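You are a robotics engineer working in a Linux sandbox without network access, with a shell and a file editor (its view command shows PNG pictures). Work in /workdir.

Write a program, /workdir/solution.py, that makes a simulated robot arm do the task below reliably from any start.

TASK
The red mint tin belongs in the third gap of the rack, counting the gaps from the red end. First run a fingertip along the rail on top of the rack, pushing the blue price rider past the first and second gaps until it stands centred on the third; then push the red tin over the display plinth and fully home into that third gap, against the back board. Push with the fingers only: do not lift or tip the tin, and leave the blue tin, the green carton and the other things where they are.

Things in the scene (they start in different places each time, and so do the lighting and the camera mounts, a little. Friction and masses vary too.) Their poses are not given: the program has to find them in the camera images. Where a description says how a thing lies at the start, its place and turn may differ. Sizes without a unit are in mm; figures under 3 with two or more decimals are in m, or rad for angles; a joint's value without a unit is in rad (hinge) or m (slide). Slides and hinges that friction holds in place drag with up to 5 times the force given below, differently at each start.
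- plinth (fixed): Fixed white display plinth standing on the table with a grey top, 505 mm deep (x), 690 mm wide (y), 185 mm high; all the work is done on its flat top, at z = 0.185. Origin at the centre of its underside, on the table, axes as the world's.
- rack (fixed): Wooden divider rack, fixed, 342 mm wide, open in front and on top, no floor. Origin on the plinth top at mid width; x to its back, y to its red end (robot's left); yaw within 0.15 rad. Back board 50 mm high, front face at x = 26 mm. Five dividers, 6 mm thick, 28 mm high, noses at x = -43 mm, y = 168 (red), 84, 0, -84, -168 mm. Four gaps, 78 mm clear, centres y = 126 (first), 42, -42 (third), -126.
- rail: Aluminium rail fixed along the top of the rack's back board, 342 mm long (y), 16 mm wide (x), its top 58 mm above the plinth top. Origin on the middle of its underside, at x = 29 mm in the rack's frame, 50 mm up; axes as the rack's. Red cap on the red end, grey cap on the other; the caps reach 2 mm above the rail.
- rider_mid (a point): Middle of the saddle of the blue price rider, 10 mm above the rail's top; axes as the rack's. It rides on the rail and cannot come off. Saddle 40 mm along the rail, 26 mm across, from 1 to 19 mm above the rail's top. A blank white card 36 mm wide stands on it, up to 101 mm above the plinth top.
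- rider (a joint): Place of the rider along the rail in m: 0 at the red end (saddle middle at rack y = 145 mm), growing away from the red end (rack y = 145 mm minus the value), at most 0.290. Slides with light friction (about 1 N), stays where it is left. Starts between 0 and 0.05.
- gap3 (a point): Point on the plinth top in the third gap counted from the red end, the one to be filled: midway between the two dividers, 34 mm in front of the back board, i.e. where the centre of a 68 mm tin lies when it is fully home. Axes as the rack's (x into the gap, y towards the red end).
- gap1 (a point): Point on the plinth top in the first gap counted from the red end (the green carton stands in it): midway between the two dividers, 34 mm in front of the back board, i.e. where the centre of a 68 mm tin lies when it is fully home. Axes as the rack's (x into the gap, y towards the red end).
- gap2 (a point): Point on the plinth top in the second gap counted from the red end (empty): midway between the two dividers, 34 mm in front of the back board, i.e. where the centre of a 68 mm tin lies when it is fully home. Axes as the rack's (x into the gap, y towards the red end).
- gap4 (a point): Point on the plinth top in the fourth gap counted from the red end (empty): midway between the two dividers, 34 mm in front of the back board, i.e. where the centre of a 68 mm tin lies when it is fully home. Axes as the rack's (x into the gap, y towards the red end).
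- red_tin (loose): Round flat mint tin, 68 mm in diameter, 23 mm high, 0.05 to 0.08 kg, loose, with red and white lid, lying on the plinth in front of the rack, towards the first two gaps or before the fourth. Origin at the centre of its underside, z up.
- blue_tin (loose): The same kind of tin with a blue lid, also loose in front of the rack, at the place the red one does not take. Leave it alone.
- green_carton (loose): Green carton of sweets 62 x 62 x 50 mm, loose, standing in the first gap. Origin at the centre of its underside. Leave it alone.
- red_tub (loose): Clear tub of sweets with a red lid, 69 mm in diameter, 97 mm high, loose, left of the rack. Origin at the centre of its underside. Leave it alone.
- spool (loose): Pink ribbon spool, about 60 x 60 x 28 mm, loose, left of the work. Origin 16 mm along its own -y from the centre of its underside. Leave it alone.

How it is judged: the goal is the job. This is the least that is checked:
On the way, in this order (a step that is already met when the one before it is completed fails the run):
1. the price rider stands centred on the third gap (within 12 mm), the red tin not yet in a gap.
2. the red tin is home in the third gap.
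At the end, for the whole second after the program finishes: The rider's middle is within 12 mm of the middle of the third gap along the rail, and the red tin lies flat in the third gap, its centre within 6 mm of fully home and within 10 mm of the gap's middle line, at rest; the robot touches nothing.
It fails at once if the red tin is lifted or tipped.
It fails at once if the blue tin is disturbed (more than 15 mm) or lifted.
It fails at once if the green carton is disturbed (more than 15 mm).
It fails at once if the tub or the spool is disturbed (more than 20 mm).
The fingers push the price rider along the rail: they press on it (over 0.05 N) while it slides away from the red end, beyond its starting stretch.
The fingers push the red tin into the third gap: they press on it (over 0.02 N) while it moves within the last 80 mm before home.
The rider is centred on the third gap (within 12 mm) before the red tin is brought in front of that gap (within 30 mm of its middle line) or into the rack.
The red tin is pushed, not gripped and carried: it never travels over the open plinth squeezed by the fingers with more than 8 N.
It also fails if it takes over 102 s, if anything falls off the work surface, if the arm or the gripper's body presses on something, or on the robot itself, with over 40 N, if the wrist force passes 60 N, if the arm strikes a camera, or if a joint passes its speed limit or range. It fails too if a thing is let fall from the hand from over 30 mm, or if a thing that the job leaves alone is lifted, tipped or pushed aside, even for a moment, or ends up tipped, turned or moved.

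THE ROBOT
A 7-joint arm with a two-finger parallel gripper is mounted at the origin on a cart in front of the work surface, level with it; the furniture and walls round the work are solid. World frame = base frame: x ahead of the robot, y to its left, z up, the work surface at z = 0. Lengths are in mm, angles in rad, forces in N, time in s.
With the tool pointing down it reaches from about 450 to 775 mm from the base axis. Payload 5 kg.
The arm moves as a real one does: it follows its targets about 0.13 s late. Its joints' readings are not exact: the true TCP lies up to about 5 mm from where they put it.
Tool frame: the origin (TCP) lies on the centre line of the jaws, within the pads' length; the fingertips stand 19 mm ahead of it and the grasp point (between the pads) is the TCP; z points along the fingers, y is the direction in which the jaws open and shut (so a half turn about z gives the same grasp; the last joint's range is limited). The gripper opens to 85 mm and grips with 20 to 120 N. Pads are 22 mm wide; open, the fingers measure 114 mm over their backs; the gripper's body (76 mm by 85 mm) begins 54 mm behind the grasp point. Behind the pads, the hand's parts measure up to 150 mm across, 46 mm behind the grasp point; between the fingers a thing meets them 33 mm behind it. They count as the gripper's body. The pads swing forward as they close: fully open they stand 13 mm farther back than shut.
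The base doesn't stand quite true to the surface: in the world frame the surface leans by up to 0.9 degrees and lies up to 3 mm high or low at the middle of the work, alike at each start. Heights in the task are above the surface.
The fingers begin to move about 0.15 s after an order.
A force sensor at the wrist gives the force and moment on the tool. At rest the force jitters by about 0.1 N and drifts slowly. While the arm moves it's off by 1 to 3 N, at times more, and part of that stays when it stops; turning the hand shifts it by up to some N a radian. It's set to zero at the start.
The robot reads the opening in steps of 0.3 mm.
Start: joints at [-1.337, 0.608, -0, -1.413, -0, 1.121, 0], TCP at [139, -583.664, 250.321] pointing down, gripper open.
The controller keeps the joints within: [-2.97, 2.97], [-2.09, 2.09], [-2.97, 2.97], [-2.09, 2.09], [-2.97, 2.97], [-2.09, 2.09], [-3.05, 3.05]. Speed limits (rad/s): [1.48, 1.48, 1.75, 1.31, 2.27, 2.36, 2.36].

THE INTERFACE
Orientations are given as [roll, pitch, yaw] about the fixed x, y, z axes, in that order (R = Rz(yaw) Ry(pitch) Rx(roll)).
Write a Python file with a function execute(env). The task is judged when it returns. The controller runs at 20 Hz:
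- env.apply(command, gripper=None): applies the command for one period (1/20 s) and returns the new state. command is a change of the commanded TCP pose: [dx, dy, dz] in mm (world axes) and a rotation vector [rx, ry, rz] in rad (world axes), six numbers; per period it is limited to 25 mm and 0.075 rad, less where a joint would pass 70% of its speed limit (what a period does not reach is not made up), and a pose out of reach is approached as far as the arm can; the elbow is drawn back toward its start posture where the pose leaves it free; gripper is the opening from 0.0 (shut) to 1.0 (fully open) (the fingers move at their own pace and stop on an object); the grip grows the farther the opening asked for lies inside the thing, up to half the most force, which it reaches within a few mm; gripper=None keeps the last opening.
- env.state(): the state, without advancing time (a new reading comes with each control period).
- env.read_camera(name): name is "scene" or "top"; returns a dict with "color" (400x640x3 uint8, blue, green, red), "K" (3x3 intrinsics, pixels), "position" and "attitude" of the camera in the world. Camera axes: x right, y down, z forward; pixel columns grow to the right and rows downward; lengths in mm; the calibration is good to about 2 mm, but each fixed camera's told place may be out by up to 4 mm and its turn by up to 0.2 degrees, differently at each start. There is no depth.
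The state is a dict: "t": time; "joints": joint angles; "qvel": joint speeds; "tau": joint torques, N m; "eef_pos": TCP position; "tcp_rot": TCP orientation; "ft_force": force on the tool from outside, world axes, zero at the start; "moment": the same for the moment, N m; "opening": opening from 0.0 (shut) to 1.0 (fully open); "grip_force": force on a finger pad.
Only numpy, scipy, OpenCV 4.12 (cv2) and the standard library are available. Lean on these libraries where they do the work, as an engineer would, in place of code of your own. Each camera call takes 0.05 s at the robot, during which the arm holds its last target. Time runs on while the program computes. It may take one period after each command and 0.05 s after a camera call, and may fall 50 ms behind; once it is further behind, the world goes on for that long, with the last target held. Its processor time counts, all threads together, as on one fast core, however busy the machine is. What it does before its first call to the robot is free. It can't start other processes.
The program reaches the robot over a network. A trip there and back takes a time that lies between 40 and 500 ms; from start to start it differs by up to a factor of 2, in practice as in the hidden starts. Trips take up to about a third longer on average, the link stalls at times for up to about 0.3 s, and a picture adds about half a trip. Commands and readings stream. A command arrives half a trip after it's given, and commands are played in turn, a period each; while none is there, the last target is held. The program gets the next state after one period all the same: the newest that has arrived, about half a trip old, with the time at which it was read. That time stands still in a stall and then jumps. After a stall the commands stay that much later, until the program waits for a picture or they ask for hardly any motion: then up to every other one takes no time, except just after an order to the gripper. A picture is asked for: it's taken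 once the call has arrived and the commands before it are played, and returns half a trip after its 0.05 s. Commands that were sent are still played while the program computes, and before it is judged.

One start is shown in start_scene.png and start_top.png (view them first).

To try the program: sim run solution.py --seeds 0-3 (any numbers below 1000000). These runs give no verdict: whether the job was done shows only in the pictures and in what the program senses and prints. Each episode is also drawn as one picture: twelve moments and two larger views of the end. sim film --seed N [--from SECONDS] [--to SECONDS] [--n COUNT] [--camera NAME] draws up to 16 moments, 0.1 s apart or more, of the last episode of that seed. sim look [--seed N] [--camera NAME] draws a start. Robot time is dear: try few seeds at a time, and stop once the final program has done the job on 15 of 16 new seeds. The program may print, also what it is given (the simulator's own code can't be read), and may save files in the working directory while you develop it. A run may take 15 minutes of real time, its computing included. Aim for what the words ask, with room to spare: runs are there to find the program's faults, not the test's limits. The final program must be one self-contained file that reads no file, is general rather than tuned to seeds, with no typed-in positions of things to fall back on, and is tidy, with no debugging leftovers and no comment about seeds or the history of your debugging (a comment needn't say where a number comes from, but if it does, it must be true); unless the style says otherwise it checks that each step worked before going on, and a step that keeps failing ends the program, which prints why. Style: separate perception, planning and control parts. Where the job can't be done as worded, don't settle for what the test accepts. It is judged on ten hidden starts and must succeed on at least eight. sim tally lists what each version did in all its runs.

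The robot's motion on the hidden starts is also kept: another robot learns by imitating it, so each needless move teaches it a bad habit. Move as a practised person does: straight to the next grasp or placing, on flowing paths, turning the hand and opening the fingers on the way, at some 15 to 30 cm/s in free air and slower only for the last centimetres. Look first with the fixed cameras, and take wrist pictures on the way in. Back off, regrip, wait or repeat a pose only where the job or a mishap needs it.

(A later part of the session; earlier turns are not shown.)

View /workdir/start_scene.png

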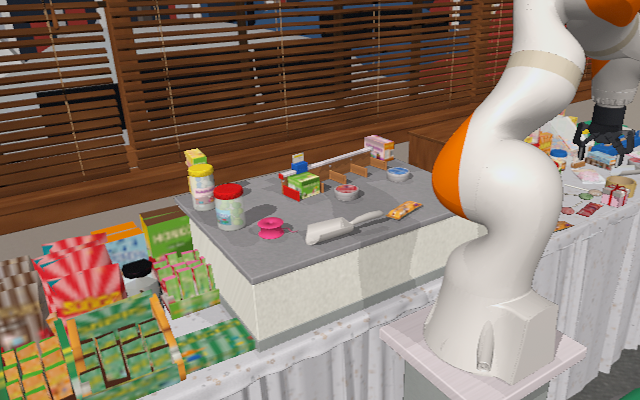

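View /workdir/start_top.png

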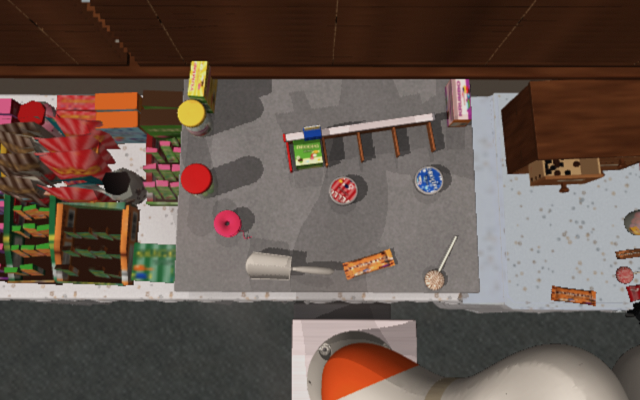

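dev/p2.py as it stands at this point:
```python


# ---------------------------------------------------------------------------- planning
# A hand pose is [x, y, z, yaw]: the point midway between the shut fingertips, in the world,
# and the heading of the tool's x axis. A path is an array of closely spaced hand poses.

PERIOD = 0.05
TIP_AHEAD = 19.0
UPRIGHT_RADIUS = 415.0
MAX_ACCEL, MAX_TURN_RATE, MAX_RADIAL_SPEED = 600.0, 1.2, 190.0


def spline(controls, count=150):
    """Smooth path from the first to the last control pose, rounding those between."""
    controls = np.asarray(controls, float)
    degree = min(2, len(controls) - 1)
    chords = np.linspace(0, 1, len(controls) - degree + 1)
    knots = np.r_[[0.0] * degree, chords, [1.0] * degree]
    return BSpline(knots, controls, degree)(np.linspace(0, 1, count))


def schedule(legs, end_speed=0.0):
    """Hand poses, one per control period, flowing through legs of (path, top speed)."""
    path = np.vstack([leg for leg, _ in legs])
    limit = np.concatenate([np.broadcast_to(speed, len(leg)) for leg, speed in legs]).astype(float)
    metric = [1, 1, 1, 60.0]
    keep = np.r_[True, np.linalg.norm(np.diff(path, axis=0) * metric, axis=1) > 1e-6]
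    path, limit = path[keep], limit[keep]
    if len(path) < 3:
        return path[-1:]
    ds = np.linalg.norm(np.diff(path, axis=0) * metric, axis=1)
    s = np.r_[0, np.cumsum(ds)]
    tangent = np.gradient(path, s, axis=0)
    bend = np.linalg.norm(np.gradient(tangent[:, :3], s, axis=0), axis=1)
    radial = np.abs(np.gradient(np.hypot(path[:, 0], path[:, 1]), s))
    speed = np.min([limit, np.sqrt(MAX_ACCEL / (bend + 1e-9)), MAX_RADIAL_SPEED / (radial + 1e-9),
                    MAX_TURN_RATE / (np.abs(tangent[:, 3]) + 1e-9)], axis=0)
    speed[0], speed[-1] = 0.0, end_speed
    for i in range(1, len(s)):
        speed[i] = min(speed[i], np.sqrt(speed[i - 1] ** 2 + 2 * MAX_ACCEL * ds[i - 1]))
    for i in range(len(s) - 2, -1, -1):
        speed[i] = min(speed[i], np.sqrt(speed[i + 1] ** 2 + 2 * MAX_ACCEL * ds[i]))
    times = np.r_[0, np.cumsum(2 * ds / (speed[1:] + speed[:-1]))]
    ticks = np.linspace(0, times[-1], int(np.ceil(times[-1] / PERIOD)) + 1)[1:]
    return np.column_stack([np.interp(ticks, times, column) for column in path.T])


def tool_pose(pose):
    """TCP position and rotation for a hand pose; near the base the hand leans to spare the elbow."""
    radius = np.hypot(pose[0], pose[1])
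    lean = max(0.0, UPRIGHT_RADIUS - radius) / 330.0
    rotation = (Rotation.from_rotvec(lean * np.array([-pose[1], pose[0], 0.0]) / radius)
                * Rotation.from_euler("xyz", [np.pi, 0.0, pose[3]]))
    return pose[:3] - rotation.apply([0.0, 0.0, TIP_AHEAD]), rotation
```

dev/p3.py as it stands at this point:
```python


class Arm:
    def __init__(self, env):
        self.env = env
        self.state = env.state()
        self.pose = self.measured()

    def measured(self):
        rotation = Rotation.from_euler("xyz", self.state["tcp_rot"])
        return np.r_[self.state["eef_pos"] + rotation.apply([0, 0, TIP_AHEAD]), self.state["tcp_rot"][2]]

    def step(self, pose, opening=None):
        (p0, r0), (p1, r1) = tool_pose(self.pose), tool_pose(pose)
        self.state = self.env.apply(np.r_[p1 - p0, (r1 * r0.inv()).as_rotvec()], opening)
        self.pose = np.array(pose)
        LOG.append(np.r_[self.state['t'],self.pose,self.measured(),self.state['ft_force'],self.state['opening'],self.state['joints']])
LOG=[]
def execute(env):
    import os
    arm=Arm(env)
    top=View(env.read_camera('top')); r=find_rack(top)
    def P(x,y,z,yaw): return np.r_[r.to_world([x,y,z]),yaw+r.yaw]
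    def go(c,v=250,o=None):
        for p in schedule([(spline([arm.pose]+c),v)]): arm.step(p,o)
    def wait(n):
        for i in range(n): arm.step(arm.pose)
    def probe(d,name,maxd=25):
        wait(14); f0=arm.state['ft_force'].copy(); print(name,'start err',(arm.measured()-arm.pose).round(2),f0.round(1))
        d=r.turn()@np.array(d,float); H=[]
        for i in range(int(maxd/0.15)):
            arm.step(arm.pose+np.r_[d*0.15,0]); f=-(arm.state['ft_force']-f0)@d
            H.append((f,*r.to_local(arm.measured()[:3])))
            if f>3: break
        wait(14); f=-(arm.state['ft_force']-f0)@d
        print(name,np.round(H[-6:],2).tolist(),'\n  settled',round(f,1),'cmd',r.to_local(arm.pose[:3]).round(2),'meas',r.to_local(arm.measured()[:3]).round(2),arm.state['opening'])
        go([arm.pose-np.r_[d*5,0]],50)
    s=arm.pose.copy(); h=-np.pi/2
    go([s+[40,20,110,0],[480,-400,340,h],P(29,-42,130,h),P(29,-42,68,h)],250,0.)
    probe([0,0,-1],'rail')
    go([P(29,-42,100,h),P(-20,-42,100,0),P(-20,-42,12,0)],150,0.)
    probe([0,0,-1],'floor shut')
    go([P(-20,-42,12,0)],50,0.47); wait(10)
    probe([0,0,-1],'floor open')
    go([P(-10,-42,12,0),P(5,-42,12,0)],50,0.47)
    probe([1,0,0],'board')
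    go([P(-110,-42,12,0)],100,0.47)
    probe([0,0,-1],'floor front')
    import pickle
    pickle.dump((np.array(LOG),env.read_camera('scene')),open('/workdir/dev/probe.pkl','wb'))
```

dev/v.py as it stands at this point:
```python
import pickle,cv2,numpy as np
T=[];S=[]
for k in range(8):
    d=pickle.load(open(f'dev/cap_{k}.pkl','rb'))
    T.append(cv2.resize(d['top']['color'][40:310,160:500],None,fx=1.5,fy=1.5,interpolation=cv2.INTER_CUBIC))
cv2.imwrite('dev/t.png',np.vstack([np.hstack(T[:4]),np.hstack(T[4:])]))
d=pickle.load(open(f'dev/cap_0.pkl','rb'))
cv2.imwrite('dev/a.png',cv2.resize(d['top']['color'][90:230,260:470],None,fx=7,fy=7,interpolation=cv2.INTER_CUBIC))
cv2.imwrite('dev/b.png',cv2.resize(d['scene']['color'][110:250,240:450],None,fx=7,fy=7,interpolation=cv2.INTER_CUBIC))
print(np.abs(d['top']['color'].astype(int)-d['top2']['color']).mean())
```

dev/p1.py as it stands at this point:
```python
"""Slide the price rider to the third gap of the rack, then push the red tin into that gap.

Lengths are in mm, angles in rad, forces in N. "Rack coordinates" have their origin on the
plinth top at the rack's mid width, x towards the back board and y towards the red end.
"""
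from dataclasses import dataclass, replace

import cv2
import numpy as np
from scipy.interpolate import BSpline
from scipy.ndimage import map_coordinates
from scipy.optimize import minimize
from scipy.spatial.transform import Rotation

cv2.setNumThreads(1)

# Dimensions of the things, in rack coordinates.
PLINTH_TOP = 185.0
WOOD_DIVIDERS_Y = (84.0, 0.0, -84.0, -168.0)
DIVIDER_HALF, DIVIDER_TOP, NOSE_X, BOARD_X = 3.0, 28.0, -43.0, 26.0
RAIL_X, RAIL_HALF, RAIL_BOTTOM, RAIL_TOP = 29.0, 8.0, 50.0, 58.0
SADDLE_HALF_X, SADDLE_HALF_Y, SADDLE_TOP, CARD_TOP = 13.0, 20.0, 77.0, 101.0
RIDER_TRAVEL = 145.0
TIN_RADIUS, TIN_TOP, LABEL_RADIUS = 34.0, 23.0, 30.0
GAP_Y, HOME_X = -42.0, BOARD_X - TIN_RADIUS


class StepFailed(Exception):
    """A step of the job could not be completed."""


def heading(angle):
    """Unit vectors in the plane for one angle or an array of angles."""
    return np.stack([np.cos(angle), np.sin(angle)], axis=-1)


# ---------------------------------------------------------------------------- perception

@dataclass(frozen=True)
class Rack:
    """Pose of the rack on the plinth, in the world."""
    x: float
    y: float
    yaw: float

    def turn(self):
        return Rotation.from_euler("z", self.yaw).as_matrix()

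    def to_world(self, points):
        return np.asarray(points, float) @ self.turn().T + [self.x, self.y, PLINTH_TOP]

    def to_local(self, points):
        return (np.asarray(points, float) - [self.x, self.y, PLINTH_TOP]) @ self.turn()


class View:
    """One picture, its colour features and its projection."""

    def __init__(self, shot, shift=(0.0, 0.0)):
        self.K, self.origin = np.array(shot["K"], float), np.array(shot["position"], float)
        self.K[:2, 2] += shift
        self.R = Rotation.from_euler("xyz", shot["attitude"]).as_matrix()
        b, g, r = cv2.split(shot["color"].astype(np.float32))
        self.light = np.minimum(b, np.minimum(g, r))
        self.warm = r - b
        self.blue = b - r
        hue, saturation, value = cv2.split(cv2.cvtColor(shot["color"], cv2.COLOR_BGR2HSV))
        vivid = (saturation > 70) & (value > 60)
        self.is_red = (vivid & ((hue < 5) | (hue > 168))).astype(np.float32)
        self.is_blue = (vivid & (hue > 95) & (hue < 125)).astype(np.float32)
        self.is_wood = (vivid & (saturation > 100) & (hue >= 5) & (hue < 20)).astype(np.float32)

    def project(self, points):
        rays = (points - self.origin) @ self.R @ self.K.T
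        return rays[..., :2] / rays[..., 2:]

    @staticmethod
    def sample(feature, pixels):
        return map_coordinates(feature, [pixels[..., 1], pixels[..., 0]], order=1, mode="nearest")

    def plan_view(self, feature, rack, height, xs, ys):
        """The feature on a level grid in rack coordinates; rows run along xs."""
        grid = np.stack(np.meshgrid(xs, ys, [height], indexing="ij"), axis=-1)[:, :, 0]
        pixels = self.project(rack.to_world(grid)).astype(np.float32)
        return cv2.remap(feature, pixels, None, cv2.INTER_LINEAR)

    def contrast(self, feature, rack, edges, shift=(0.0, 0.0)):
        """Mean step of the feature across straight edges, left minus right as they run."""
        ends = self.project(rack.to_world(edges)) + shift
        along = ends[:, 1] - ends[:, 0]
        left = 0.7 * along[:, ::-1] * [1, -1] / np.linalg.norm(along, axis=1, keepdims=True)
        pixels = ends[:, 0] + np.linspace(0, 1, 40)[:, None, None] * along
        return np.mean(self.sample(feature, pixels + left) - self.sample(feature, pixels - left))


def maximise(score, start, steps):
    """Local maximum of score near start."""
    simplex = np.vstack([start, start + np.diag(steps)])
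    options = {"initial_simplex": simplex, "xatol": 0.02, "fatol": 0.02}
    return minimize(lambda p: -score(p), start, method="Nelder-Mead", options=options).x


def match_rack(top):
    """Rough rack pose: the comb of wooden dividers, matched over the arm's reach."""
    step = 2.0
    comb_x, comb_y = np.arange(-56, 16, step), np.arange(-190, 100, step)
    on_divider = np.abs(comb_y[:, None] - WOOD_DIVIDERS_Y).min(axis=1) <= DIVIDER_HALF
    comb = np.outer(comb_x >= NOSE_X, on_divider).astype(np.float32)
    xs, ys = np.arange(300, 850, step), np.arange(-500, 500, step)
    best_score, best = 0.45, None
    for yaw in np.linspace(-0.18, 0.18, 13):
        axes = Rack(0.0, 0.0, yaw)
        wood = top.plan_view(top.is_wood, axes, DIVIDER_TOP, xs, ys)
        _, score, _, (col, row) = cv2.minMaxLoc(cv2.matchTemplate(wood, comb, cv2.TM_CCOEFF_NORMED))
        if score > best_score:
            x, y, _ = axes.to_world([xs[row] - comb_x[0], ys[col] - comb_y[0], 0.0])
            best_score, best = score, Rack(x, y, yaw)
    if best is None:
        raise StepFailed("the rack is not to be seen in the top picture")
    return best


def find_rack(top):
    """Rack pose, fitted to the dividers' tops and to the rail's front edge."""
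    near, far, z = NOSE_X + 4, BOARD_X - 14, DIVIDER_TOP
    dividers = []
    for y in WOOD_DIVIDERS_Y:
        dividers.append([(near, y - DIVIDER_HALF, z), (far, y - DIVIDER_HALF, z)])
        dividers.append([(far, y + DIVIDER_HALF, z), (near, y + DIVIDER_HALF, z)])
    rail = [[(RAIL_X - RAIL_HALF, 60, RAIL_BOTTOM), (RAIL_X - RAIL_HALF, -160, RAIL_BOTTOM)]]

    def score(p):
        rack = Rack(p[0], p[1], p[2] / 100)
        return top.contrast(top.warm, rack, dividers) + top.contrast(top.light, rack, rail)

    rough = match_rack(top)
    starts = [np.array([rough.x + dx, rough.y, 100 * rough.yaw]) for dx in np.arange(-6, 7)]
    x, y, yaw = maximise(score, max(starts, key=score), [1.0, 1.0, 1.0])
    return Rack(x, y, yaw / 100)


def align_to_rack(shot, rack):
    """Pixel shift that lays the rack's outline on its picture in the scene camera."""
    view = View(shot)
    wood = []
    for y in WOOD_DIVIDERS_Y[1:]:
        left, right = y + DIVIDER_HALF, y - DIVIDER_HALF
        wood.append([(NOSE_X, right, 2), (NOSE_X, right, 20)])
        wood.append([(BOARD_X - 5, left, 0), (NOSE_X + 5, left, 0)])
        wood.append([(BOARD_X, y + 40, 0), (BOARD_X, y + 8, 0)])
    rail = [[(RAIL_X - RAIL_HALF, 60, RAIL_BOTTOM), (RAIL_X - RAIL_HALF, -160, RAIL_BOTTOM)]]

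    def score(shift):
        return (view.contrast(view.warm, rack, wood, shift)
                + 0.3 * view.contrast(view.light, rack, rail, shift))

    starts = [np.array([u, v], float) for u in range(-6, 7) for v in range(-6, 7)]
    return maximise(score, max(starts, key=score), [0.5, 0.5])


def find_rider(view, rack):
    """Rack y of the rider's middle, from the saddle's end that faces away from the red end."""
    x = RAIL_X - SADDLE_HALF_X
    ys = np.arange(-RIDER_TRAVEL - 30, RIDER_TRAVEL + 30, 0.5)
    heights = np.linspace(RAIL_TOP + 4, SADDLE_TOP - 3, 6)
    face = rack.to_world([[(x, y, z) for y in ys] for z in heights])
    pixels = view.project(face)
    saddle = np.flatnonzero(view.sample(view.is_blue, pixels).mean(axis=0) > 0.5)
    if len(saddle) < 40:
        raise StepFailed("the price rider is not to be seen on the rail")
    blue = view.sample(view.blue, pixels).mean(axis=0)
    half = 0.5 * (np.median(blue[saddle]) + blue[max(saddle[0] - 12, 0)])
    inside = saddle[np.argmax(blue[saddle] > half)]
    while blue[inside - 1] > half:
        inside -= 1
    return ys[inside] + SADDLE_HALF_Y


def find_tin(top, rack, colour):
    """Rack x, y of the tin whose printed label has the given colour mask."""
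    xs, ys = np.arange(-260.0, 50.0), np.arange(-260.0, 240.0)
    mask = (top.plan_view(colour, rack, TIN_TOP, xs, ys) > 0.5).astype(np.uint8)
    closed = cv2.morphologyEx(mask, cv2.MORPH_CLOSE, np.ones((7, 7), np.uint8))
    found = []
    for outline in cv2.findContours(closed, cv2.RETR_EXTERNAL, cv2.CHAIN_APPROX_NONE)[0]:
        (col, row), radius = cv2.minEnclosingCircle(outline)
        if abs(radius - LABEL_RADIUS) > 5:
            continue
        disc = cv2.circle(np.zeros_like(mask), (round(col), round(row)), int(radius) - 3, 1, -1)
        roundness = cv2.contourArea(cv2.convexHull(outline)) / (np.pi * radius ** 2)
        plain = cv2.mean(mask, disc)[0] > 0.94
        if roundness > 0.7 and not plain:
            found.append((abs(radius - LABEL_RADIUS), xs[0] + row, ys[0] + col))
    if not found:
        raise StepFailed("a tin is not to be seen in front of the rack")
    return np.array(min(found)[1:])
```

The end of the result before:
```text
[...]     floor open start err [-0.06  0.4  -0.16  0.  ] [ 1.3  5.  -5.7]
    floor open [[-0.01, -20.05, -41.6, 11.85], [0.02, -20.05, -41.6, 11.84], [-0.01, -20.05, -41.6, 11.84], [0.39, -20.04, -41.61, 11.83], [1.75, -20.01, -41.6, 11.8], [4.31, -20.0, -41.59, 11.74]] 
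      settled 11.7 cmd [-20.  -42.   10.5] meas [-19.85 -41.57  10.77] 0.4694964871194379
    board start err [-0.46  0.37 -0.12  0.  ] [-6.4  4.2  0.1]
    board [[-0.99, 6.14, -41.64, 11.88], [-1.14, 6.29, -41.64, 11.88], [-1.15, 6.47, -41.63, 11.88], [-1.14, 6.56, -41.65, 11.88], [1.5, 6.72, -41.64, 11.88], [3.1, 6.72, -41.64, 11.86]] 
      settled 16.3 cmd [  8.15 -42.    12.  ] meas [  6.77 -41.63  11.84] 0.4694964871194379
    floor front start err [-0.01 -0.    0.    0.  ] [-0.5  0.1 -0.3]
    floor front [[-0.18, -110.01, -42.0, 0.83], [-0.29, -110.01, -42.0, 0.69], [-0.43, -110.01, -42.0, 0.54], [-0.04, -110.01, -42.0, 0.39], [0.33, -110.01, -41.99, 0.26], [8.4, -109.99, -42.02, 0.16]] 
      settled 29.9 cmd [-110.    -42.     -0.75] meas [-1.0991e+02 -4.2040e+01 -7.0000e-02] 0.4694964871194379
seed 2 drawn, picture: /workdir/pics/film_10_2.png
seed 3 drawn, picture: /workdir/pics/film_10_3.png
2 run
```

```bash
cd /workdir; cat > dev/p1b.py <<'E'


def blend_views(top, scene, shift, rack):
    """World offset of the rack from its place in the top picture, both cameras weighed alike."""
    depth = (rack.to_world([0.0, GAP_Y, 0.0]) - scene.origin) @ scene.R[:, 2]
    rows = np.vstack([top.R[:, :2].T, scene.R[:, :2].T, [0.0, 0.0, 1.5]])
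    seen = np.r_[0.0, 0.0, shift * depth / scene.K[0, 0], 0.0]
    return np.linalg.lstsq(rows, seen, rcond=None)[0][:2]


def tin_seen_in_gap(scene, rack):
    """Whether the red label shows, in the slanting scene picture, about where home is."""
    span = np.arange(-55.0, 56.0)
    red = scene.plan_view(scene.is_red, rack, TIN_TOP, HOME_X + span, GAP_Y + span)
    mass = cv2.moments(red)
    if mass["m00"] < 0.25 * np.pi * LABEL_RADIUS ** 2:
        return False
    centre = span[0] + np.array([mass["m01"], mass["m10"]]) / mass["m00"]
    return np.linalg.norm(centre) < 14.0
E
cat > dev/p2.py <<'E'


# ---------------------------------------------------------------------------- planning
# A hand pose is [x, y, z, yaw]: the point midway between the fingertips and the heading of the
# tool's x axis. A path is an array of closely spaced poses; a leg is a path and its top speed.
# Legs are planned in rack coordinates and scheduled in the world.

PERIOD = 0.05
TIP_AHEAD, PAD_HALF, FINGER_THICKNESS, FULL_OPENING = 19.0, 11.0, 14.5, 85.0
UPRIGHT_RADIUS = 415.0
MAX_ACCEL, MAX_TURN_RATE, MAX_RADIAL_SPEED = 600.0, 1.2, 190.0
AIR_SPEED, NEAR_SPEED, RIDER_SPEED, TIN_SPEED, GAP_SPEED = 280.0, 150.0, 130.0, 100.0, 45.0
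CREEP_SPEED = 6.0

TRAVEL_Z, HOP_Z, RIDER_Z, TIN_Z = CARD_TOP + 30.0, 78.0, RAIL_TOP + 11.0, 12.0
STAND_OFF = 16.0                           # room left beside a thing when coming down next to it
RIDER_REACH = SADDLE_HALF_Y + PAD_HALF     # hand to the rider's middle while pushing it
FORK_OPENING = 34.0                        # the parted fingers cradle the tin's rim from behind
TIN_REACH = PAD_HALF + np.sqrt(TIN_RADIUS ** 2 - (FORK_OPENING / 2) ** 2)
MOUTH_X = NOSE_X - 12.0                    # from here on the tin runs straight along the gap
CREEP_ZONE = 8.0                           # how far the board may be from where it is expected


def spline(controls, count=200):
    """Smooth path from the first to the last control pose, rounding those between."""
    controls = np.asarray(controls, float)
    degree = min(2, len(controls) - 1)
    knots = np.r_[[0.0] * degree, np.linspace(0, 1, len(controls) - degree + 1), [1.0] * degree]
    return BSpline(knots, controls, degree)(np.linspace(0, 1, count))


def air_leg(controls):
    """A leg through free air that slows down as it nears its end."""
    path = spline(controls)
    remaining = np.linalg.norm(path[:, :3] - path[-1, :3], axis=1)
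    return path, np.interp(remaining, [10, 40, 120], [70, NEAR_SPEED, AIR_SPEED])


def rider_stroke(start, goal_y, side):
    """Push along the rail until the rider is at goal_y; side is +1 from the red end, else -1."""
    path = spline([start, [RAIL_X, goal_y + side * RIDER_REACH, RIDER_Z, start[3]]])
    return path, np.interp(np.abs(path[:, 1] - path[-1, 1]), [2, 25], [30, RIDER_SPEED])


def rider_legs(via, rider_y, goal_y, side, yaw):
    """Pass the via poses, come down on the rail beside the rider and push it along."""
    touch = rider_y + side * RIDER_REACH
    clear = touch + side * STAND_OFF
    approach = air_leg([*via, [RAIL_X, clear, TRAVEL_Z, yaw], [RAIL_X, clear, RIDER_Z, yaw],
                        [RAIL_X, touch, RIDER_Z, yaw]])
    return [approach, rider_stroke(approach[0][-1], goal_y, side)]


def tin_route(tin, radius):
    """Places of the tin's centre, 1 mm apart: a line, a bend of this radius, then up the gap."""
    end = np.array([HOME_X - CREEP_ZONE, GAP_Y])
    if tin[0] > MOUTH_X - 10 and abs(tin[1] - GAP_Y) < 10:
        corners = np.array([[min(tin[0], end[0] - 5), GAP_Y], end])
    else:
        side = 1.0 if tin[1] > GAP_Y else -1.0
        centre = np.array([MOUTH_X, GAP_Y + side * radius])
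        dx, dy = centre - tin
        if np.hypot(dx, dy) <= radius:
            return None
        sweep = np.arcsin(radius / np.hypot(dx, dy)) - np.arctan2(side * dy, dx)
        if not 0 <= sweep < 2.0:
            return None
        bend = centre - radius * heading(side * (np.pi / 2 - np.linspace(sweep, 0, 60)))
        corners = np.vstack([tin, bend, end])
    s = np.r_[0, np.cumsum(np.linalg.norm(np.diff(corners, axis=0), axis=1))]
    even = np.linspace(0, s[-1], int(s[-1]) + 1)
    return np.column_stack([np.interp(even, s, column) for column in corners.T])


def fork_path(route):
    """Hand poses that push the tin along a route; turning early keeps it between the fingers."""
    step = np.gradient(route, axis=0)
    course = np.unwrap(np.arctan2(step[:, 1], step[:, 0]))
    ahead = course[np.minimum(np.arange(len(course)) + 10, len(course) - 1)]
    yaw = gaussian_filter1d(ahead, 8.0, mode="nearest")
    return np.column_stack([route - TIN_REACH * heading(yaw), np.full(len(yaw), TIN_Z), yaw])


def is_clear(route, path, blue_tin):
    """Whether tin and fingers keep off the dividers' noses and the blue tin."""
    noses = [(NOSE_X, y + edge) for y in WOOD_DIVIDERS_Y for edge in (-DIVIDER_HALF, DIVIDER_HALF)]
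    forward, left = heading(path[:, 3]), heading(path[:, 3] + np.pi / 2)
    fingers = np.vstack([path[:, :2] + a * forward + b * (FORK_OPENING / 2 + FINGER_THICKNESS) * left
                         for a in (PAD_HALF, -PAD_HALF - STAND_OFF) for b in (-1, 0, 1)])
    return (cdist(route, noses).min() > min(TIN_RADIUS, cdist(route[:1], noses).min() - 1)
            and cdist(route, [blue_tin]).min() > 2 * TIN_RADIUS + 5
            and cdist(fingers, [blue_tin]).min() > TIN_RADIUS + 8
            and not np.any((fingers[:, 0] > NOSE_X - 3) & (np.abs(fingers[:, 1] - GAP_Y) > 36)))


def plan_tin_push(tin, blue_tin):
    """The hand's path behind the tin, with the widest bend that is clear."""
    for radius in (55.0, 45.0, 35.0, 25.0):
        route = tin_route(tin, radius)
        if route is not None and is_clear(route, path := fork_path(route), blue_tin):
            return path
    raise StepFailed("there is no clear way to push the red tin into the gap")


def tin_legs(via, push):
    """Pass the via poses, come down behind the tin and push it to just short of home."""
    x, y = push[0, :2] - STAND_OFF * heading(push[0, 3])
    approach = air_leg([*via, [x, y, HOP_Z, push[0, 3]], [x, y, TIN_Z, push[0, 3]], push[0]])
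    tin_x = push[:, 0] + TIN_REACH * np.cos(push[:, 3])
    stages = [MOUTH_X - 20, MOUTH_X, HOME_X - CREEP_ZONE - 10, HOME_X - CREEP_ZONE]
    return [approach, (push, np.interp(tin_x, stages, [TIN_SPEED, GAP_SPEED, GAP_SPEED, 15.0]))]


def withdrawal(pose, backwards, height):
    """Draw the fingers straight off the thing in front of them, then rise."""
    back = np.r_[backwards, 0.0, 0.0]
    return spline([pose, pose + 15 * back, pose + 30 * back + [0, 0, height - pose[2], 0]]), NEAR_SPEED


def schedule(legs, end_speed=0.0):
    """Hand poses, one per control period, flowing through the legs without a stop."""
    path = np.vstack([leg for leg, _ in legs])
    limit = np.concatenate([np.broadcast_to(speed, len(leg)) for leg, speed in legs])
    ds = np.linalg.norm(np.diff(path, axis=0) * [1, 1, 1, 30], axis=1)
    keep = np.r_[True, ds > 1e-6]
    path, limit, ds = path[keep], limit[keep], ds[keep[1:]]
    if len(path) < 3:
        return path[-1:]
    s = np.r_[0, np.cumsum(ds)]
    tangent = np.gradient(path, s, axis=0)
    bend = np.linalg.norm(np.gradient(tangent[:, :3], s, axis=0), axis=1)
    radial = np.abs(np.gradient(np.hypot(path[:, 0], path[:, 1]), s))
    speed = np.min([limit, np.sqrt(MAX_ACCEL / (bend + 1e-9)), MAX_RADIAL_SPEED / (radial + 1e-9),
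                    MAX_TURN_RATE / (np.abs(tangent[:, 3]) + 1e-9)], axis=0)
    speed[0], speed[-1] = 0.0, end_speed
    for i in range(1, len(s)):
        speed[i] = min(speed[i], np.sqrt(speed[i - 1] ** 2 + 2 * MAX_ACCEL * ds[i - 1]))
    for i in range(len(s) - 2, -1, -1):
        speed[i] = min(speed[i], np.sqrt(speed[i + 1] ** 2 + 2 * MAX_ACCEL * ds[i]))
    times = np.r_[0, np.cumsum(2 * ds / (speed[1:] + speed[:-1]))]
    ticks = np.linspace(0, times[-1], int(np.ceil(times[-1] / PERIOD)) + 1)[1:]
    return np.column_stack([np.interp(ticks, times, column) for column in path.T])


def tool_pose(pose):
    """TCP position and rotation for a hand pose; near the base the hand leans to spare the elbow."""
    radius = np.hypot(pose[0], pose[1])
    lean = max(0.0, UPRIGHT_RADIUS - radius) / 330.0
    rotation = (Rotation.from_rotvec(lean * np.array([-pose[1], pose[0], 0.0]) / radius)
                * Rotation.from_euler("xyz", [np.pi, 0.0, pose[3]]))
    return pose[:3] - rotation.apply([0.0, 0.0, TIP_AHEAD]), rotation
E
cat > dev/p3.py <<'E'


# ---------------------------------------------------------------------------- control

BLOCKED_FORCE, SEATED_FORCE = 18.0, 3.0
CREEP_LEAD = 1.8        # the arm is stiff and its readings late: never order more than this ahead


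class Arm:
    """Streams hand poses to the robot and watches the wrist force."""

    def __init__(self, env, frame):
        self.env, self.frame = env, frame
        self.state = env.state()
        self.target = self._reading()

    def _reading(self):
        rotation = Rotation.from_euler("xyz", self.state["tcp_rot"])
        tip = self.state["eef_pos"] + rotation.apply([0.0, 0.0, TIP_AHEAD])
        return np.r_[tip, self.state["tcp_rot"][2]]

    def _local(self, pose):
        return np.r_[self.frame.to_local(pose[:3]), pose[3] - self.frame.yaw]

    def _step(self, target, opening=None):
        (p0, r0), (p1, r1) = tool_pose(self.target), tool_pose(target)
        self.state = self.env.apply(np.r_[p1 - p0, (r1 * r0.inv()).as_rotvec()], opening)
        self.target = target

    @property
    def pose(self):
        """The ordered hand pose, in rack coordinates."""
        return self._local(self.target)

    @property
    def force(self):
        """The force on the tool, in the rack's axes."""
        return self.state["ft_force"] @ self.frame.turn()

    def follow(self, legs, opening=None, end_speed=0.0, guarded=True):
        """Run through the legs. If blocked, back up to before the touch and return False."""
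        world = [(np.c_[self.frame.to_world(path[:, :3]), path[:, 3] + self.frame.yaw], speed)
                 for path, speed in legs]
        poses = np.vstack([self.target, schedule(world, end_speed)])
        for i in range(1, len(poses)):
            self._step(poses[i], None if opening is None else opening / FULL_OPENING)
            if guarded and i > 10 and np.linalg.norm(self.force) > BLOCKED_FORCE:
                touch = np.argmin(np.linalg.norm(poses[:i + 1, :3] - self._reading()[:3], axis=1))
                for pose in poses[max(touch - 3, 0):i][::-1]:
                    self._step(pose)
                return False
        return True

    def creep(self, distance):
        """Advance slowly along rack x. Returns the hand's rack x at contact, or None."""
        start, forward = self.pose[0], np.r_[heading(self.frame.yaw), 0.0, 0.0]
        free = deque([self.force[0]], maxlen=12)
        for _ in range(int(10.0 / PERIOD)):
            reached = self._local(self._reading())[0]
            if min(np.median(free), SEATED_FORCE) - self.force[0] > SEATED_FORCE:
                return reached
            if reached > start + distance:
                break
            free.append(self.force[0])
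            room = max(reached, start) + CREEP_LEAD - self.pose[0]
            self._step(self.target + np.clip(room, 0.0, CREEP_SPEED * PERIOD) * forward)
        return None

    def look(self, camera):
        """Let the arm catch up with its target, then take a picture."""
        for _ in range(4):
            self._step(self.target)
        return self.env.read_camera(camera)


# ---------------------------------------------------------------------------- the job

RIDER_TOLERANCE, RIDER_UNDERSHOOT, TRIES = 4.0, 1.5, 4


class Job:
    """Looks at the scene once, then does the two steps, checking each."""

    def __init__(self, env):
        top_shot, scene_shot = env.read_camera("top"), env.read_camera("scene")
        top = View(top_shot)
        self.rack = find_rack(top)
        self.shift = align_to_rack(scene_shot, self.rack)
        self.rider_y = find_rider(top, self.rack)
        self.blue_tin = find_tin(top, self.rack, top.is_blue)
        self.push = plan_tin_push(find_tin(top, self.rack, top.is_red), self.blue_tin)
        dx, dy = blend_views(top, View(scene_shot), self.shift, self.rack)
        self.arm = Arm(env, Rack(self.rack.x + dx, self.rack.y + dy, self.rack.yaw))

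    def scene(self):
        return View(self.arm.look("scene"), self.shift)

    def swing(self, goal):
        """Via poses that carry the hand at travel height round the robot's base towards goal."""
        start, frame = self.arm.pose, self.arm.frame
        middle = frame.to_world((start[:3] + goal[:3]) / 2)
        middle[:2] *= max(1.0, 520.0 / np.hypot(*middle[:2]))
        x, y, _ = frame.to_local(middle)
        return [start, [x, y, TRAVEL_Z + 15, (start[3] + goal[3]) / 2]]

    def place_rider(self):
        """Centre the rider on the gap; where it stops also shows the hand's true place along the rail."""
        arm, side = self.arm, 1.0
        yaw = np.copysign(np.pi / 2, self.push[0, 3])
        over = np.array([RAIL_X - 50, self.rider_y + RIDER_REACH, TRAVEL_Z, yaw])
        legs = rider_legs([*self.swing(over), over], self.rider_y, GAP_Y + RIDER_UNDERSHOOT, side, yaw)
        for _ in range(TRIES):
            arm.follow(legs, opening=0.0)
            self.rider_y = find_rider(self.scene(), self.rack)
            slip = arm.pose[1] - side * RIDER_REACH - self.rider_y
            touching = abs(slip) < 14.0 and abs(arm.pose[2] - RIDER_Z) < 1.0
            if touching:
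                x, y, _ = arm.frame.to_world([0.0, slip, 0.0])
                arm.frame = Rack(x, y, arm.frame.yaw)
            to_go = side * (self.rider_y - GAP_Y)
            if touching and -1.5 * RIDER_TOLERANCE <= to_go <= RIDER_TOLERANCE:
                return side
            if touching and to_go > 0:
                legs = [rider_stroke(arm.pose, GAP_Y, side)]
            else:
                lift = withdrawal(arm.pose, [0.0, side], TRAVEL_Z)
                side = 1.0 if self.rider_y > GAP_Y else -1.0
                legs = [lift, *rider_legs([lift[0][-1]], self.rider_y, GAP_Y, side, yaw)]
        raise StepFailed(f"the rider stays {self.rider_y - GAP_Y:.0f} mm off the third gap")

    def place_tin(self, rider_side):
        """Push the tin into the gap until the wrist feels the back board."""
        arm = self.arm
        _, y, _, yaw = arm.pose
        y += rider_side * 12.0
        via = [arm.pose, [RAIL_X - 4, y, HOP_Z, yaw]]
        if rider_side * (self.push[0, 1] - y) < 0:
            via.append([RAIL_X - 90, y, HOP_Z, yaw])
        for _ in range(TRIES - 1):
            arrived = arm.follow(tin_legs(via, self.push), FORK_OPENING, end_speed=CREEP_SPEED)
            contact = arm.creep(2.5 * CREEP_ZONE) if arrived else None
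            arm.follow([withdrawal(arm.pose, -heading(arm.pose[3]), HOP_Z)], guarded=False)
            scene = self.scene()
            if contact is not None and tin_seen_in_gap(scene, self.rack):
                return scene
            via = self.find_tin_again()
        raise StepFailed("the red tin does not go home in the third gap")

    def find_tin_again(self):
        """Swing out of the top camera's sight, plan a new push and return the way back."""
        arm = self.arm
        aside = np.array([-200.0, -380.0, TRAVEL_Z + 15, 0.0])
        if not arm.follow([air_leg([arm.pose, [*arm.pose[:2], TRAVEL_Z, arm.pose[3]], aside])]):
            raise StepFailed("the arm is blocked on its way out of the camera's sight")
        top = View(arm.look("top"))
        self.push = plan_tin_push(find_tin(top, self.rack, top.is_red), self.blue_tin)
        return self.swing(self.push[0])

    def run(self):
        scene = self.place_tin(self.place_rider())
        offset = find_rider(scene, self.rack) - GAP_Y
        if abs(offset) > 2 * RIDER_TOLERANCE:
            raise StepFailed(f"the tin is home, but the rider is now {offset:.0f} mm off the gap")
        print(f"Done: the red tin is home and the rider {abs(offset):.1f} mm from the gap's middle.")


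def execute(env):
    try:
        Job(env).run()
    except StepFailed as reason:
        print(f"Stopped: {reason}.")
E
sed -i 's/from dataclasses import dataclass, replace/from collections import deque\nfrom dataclasses import dataclass/; s/from scipy.ndimage import map_coordinates/from scipy.ndimage import gaussian_filter1d, map_coordinates/; s/^from scipy.spatial.transform/from scipy.spatial.distance import cdist\nfrom scipy.spatial.transform/' dev/p1.py
cat dev/p1.py dev/p1b.py dev/p2.py dev/p3.py > solution.py
cat > dev/tail.py <<'E'


class Rec:
    def __init__(s,env): s.env=env; s.log=[]; s.shots=[]; s.job=None
    def state(s): return s.env.state()
    def apply(s,c,g=None):
        st=s.env.apply(c,g); s.log.append((np.array(c),g,st)); return st
    def read_camera(s,n):
        c=s.env.read_camera(n); s.shots.append((len(s.log),n,c)); return c
def execute(env):
    import pickle,os
    rec=Rec(env); job=Job(rec); a=job.arm; f0=a.frame
    print('rack',np.round([job.rack.x,job.rack.y,job.rack.yaw],2),'blend',job.rack.to_local([f0.x,f0.y,0])[:2].round(1),'push0',job.push[0].round(1))
    oc=a.creep
    def creep(d):
        n=len(rec.log); r=oc(d); print('contact err',None if r is None else round(r+TIN_REACH-HOME_X,1),'creep s',(len(rec.log)-n)*.05,'F',a.force.round(1)); return r
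    a.creep=creep
    #FAULT
    try: job.run()
    except StepFailed as e: print('Stopped',e)
    print('t',a.state['t'],'slip',f0.to_local([a.frame.x,a.frame.y,0])[1].round(1),'track',(a._reading()-a.target).round(2),'riders',[find_rider(View(c,job.shift),job.rack)-GAP_Y for _,n,c in rec.shots[2:] if n=='scene'])
    n=len(rec.log)
    a.follow([air_leg([a.pose,[*a.pose[:2],TRAVEL_Z,a.pose[3]],[-200,-380,TRAVEL_Z+15,0]])])
    top=View(a.look('top'))
    pickle.dump((rec.log[:n],rec.shots,(job.rack.x,job.rack.y,job.rack.yaw),job.shift),open('/workdir/dev/log_%d.pkl'%len([f for f in os.listdir('/workdir/dev') if f.startswith('log_')]),'wb'))
    print('TOP rider',find_rider(top,job.rack)-GAP_Y,'tin',(find_tin(top,job.rack,top.is_red)-[HOME_X,GAP_Y]).round(1),'blue',(find_tin(top,job.rack,top.is_blue)-job.blue_tin).round(1))
E
cat > dev/plan.py <<'E'
import sys,pickle; sys.path.insert(0,'.')
from solution import *
class Fake:
    def __init__(s,d): s.d=d; s.p=np.array([139,-583.66,250.3]); s.R=Rotation.from_euler('xyz',[np.pi,0,-1.337]); s.L=[]
    def state(s): return dict(eef_pos=s.p.copy(),tcp_rot=s.R.as_euler('xyz'),ft_force=np.zeros(3),t=0)
    def apply(s,c,g=None):
        s.p=s.p+c[:3]; s.R=Rotation.from_rotvec(c[3:])*s.R; s.L.append(np.r_[s.p+s.R.apply([0,0,19]),s.R.as_euler('xyz')[2],np.linalg.norm(c[:3])*20]); return s.state()
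    def read_camera(s,n): return s.d[n]
import solution as S
ims=[]
for k in (2,6):
    e=Fake(pickle.load(open(f'dev/cap_{k}.pkl','rb'))); j=Job(e)
    fr=S.find_rider; S.find_rider=lambda *a:-41.; S.tin_seen_in_gap=lambda *a:True; j.arm.creep=lambda d:0
    j.run(); S.find_rider=fr
    L=np.array(e.L); P=j.rack.to_local(L[:,:3]); print(len(L)*.05)
    np.set_printoptions(suppress=True,linewidth=150); print(np.c_[P,L[:,3]-j.rack.yaw,L[:,4],np.hypot(L[:,0],L[:,1])][::4].round(1))
E
python dev/plan.py
```

```text
Done: the red tin is home and the rider 1.0 mm from the gap's middle.
12.3
[[-476.8 -688.5   47.    -1.4   79.1  597.7]
 [-466.2 -677.2   50.    -1.4   79.1  589. ]
 [-439.3 -647.8   57.5   -1.4  247.6  567.6]
 [-403.1 -607.4   67.5   -1.4  278.5  541.1]
 [-367.2 -565.9   77.3   -1.4  278.5  518.1]
 [-332.  -523.8   86.7   -1.4  278.5  499. ]
 [-297.6 -480.9   95.6   -1.4  278.5  484.3]
 [-264.2 -437.2  104.1   -1.4  278.5  474.3]
 [-231.8 -392.5  112.    -1.4  278.5  469.2]
 [-200.8 -346.8  119.2   -1.5  278.5  468.8]
 [-171.4 -300.   125.6   -1.5  278.5  472.9]
 [-143.9 -251.8  131.1   -1.5  278.5  481.2]
 [-118.9 -202.2  135.4   -1.5  278.5  492.8]
 [ -97.2 -151.1  138.2   -1.5  278.5  506.9]
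 [ -79.5  -98.2  139.    -1.5  278.5  522.3]
 [ -66.7  -44.1  137.7   -1.5  278.5  538.5]
 [ -54.1   10.2  136.    -1.5  278.5  559.5]
 [ -40.6   64.2  134.4   -1.5  278.5  585.9]
 [ -25.6  116.5  132.8   -1.6  258.3  617. ]
 [ -10.2  158.8  131.6   -1.6  206.8  647.4]
 [   4.5  180.9  131.    -1.6   90.   670. ]
 [  23.6  187.2  124.5   -1.6  108.9  689.9]
 [  30.9  189.6   99.6   -1.6  142.9  697.6]
 [  30.9  186.4   78.4   -1.6   90.1  696.2]
 [  30.9  176.    69.2   -1.6   69.4  691.9]
 [  30.9  155.1   69.    -1.6  129.3  683.8]
 [  30.9  129.3   69.    -1.6  129.3  674.4]
 [  30.9  103.4   69.    -1.6  129.3  665.9]
 [  30.9   77.6   69.    -1.6  129.3  658.3]
 [  30.9   51.7   69.    -1.6  129.3  651.6]
 [  30.9   25.8   69.    -1.6  129.3  646. ]
 [  30.9    4.3   69.    -1.6   80.1  642. ]
 [  30.9   -5.3   69.    -1.6   33.8  640.4]
 [  30.9   -7.4   69.    -1.6    0.   640.1]
 [  29.8   -5.1   70.5   -1.6   44.5  639.3]
 [  14.8   12.7   75.2   -1.6  164.4  627.6]
 [ -19.6   45.4   77.8   -1.6  277.6  601.1]
 [ -57.6   79.2   77.4   -1.6  232.2  574.3]
 [ -87.8  105.9   71.    -1.6  189.8  555.3]
 [-105.6  121.6   54.7   -1.6  115.4  545.1]
 [-107.3  122.3   31.3   -1.6  115.2  543.8]
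 [-107.4  115.8   15.5   -1.6   72.5  541.1]
 [-107.5  101.7   12.    -1.6   91.1  535.4]
 [-107.7   81.7   12.    -1.6   99.8  527.9]
 [-111.7   62.6   12.    -1.5   96.   517.7]
 [-120.3   46.3   12.    -1.2   89.9  504.4]
 [-125.7   29.4   12.    -1.    88.6  494.5]
 [-126.9   11.8   12.    -0.8   88.6  488.8]
 [-123.9   -5.6   12.    -0.5   88.6  488. ]
 [-116.8  -21.9   12.    -0.3   89.4  492. ]
 [-105.4  -34.9   12.    -0.1   78.6  501.2]
 [ -94.2  -39.    12.    -0.    49.8  511.8]
 [ -85.2  -39.4   12.    -0.    44.9  520.6]
 [ -76.2  -39.4   12.    -0.    44.9  529.6]
 [ -67.2  -39.4   12.    -0.    44.9  538.5]
 [ -59.4  -39.4   12.    -0.    32.1  546.3]
 [ -55.1  -39.4   12.    -0.    14.4  550.5]
 [ -59.9  -39.4   14.2   -0.    65.8  545.7]
 [ -72.3  -39.4   35.1   -0.   140.8  533.5]
 [ -80.6  -39.4   61.9   -0.   139.4  525.2]
 [ -84.4  -39.4   77.3   -0.    39.5  521.5]
 [ -84.5  -39.4   78.    -0.     0.   521.3]]
Done: the red tin is home and the rider 1.0 mm from the gap's middle.
12.25
[[-400.4 -643.1   47.1   -1.3   73.3  598.1]
 [-390.7 -632.4   50.3   -1.2   77.3  590.4]
 [-363.9 -602.    59.2   -1.1  245.7  570.1]
 [-329.  -561.2   70.6   -0.9  277.2  545.9]
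 [-294.5 -519.3   81.7   -0.8  277.2  524.9]
 [-260.9 -476.4   92.2   -0.6  277.2  507.5]
 [-228.4 -432.6  102.1   -0.4  277.2  494.2]
 [-197.2 -387.7  111.2   -0.2  277.2  484.9]
 [-167.5 -341.6  119.5   -0.   277.2  479.7]
 [-139.8 -294.2  126.7    0.1  277.1  478.4]
 [-114.5 -245.2  132.6    0.3  277.1  480.7]
 [ -92.2 -194.6  136.8    0.5  277.1  485.7]
 [ -74.  -142.4  138.9    0.7  277.2  492.7]
 [ -61.   -88.5  138.3    0.9  277.2  500.3]
 [ -50.1  -34.1  136.5    1.   277.3  511.8]
 [ -38.1   20.   134.7    1.2  277.3  529.9]
 [ -24.6   72.2  133.     1.4  255.4  554. ]
 [ -10.2  114.5  131.6    1.5  204.8  579.8]
 [   4.4  136.2  131.     1.6   88.5  600.7]
 [  23.6  142.4  124.1    1.6  108.7  620.8]
 [  30.6  144.6   99.     1.6  141.3  628.2]
 [  30.6  141.3   78.     1.6   89.1  627. ]
 [  30.6  130.7   69.1    1.6   69.4  623.6]
 [  30.6  109.6   69.     1.6  129.3  617.2]
 [  30.6   83.7   69.     1.6  129.3  610.3]
 [  30.6   57.8   69.     1.6  129.3  604.5]
 [  30.6   32.    69.     1.6  129.3  599.7]
 [  30.6    7.8   69.     1.6  101.5  596.2]
 [  30.6   -4.4   69.     1.6   42.7  594.8]
 [  30.6   -8.4   69.     1.6    0.   594.3]
 [  30.4   -7.8   69.4    1.6   15.3  594.2]
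 [  16.7    0.7   75.8    1.6  134.   581.5]
 [ -18.1    3.6   78.     1.6  160.8  547.3]
 [ -45.6  -10.9   78.     1.6  187.3  518.3]
 [ -71.   -54.6   78.     1.6  279.2  490. ]
 [ -88.  -107.7   78.     1.5  278.9  474.6]
 [-100.1 -155.2   76.     1.5  223.   469.1]
 [-109.7 -192.6   69.3    1.5  183.3  468.3]
 [-115.9 -216.6   54.     1.5  113.6  469.5]
 [-116.4 -218.2   31.8    1.5  116.1  469.4]
 [-116.  -211.9   15.7    1.5   73.1  467.8]
 [-115.1 -198.    12.     1.5   88.9  464.6]
 [-113.8 -178.1   12.     1.5   99.7  460.6]
 [-112.6 -158.2   12.     1.5   99.7  457.4]
 [-115.  -138.8   12.     1.4   96.3  451.6]
 [-122.5 -121.8   12.     1.2   90.   441.8]
 [-126.8 -104.7   12.     0.9   88.5  435.7]
 [-126.9  -87.    12.     0.7   88.5  434.4]
 [-122.8  -69.8   12.     0.5   88.5  438.1]
 [-114.6  -54.    12.     0.2   90.9  446.5]
 [-102.7  -43.    12.     0.    71.   458.8]
 [ -92.3  -40.6   12.     0.    45.3  469.4]
 [ -83.3  -40.4   12.     0.    44.9  478.3]
 [ -74.3  -40.4   12.     0.    44.9  487.3]
 [ -65.3  -40.4   12.    -0.    44.9  496.2]
 [ -58.4  -40.4   12.    -0.    27.3  503.2]
 [ -54.9  -40.4   12.    -0.    12.   506.7]
 [ -63.5  -40.4   17.5   -0.    92.3  498.1]
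 [ -75.   -40.4   41.8   -0.   140.8  486.6]
 [ -82.4  -40.4   67.7   -0.   118.9  479.2]
 [ -84.9  -40.4   78.    -0.    13.4  476.7]
 [ -84.9  -40.4   78.    -0.     0.   476.7]]
```

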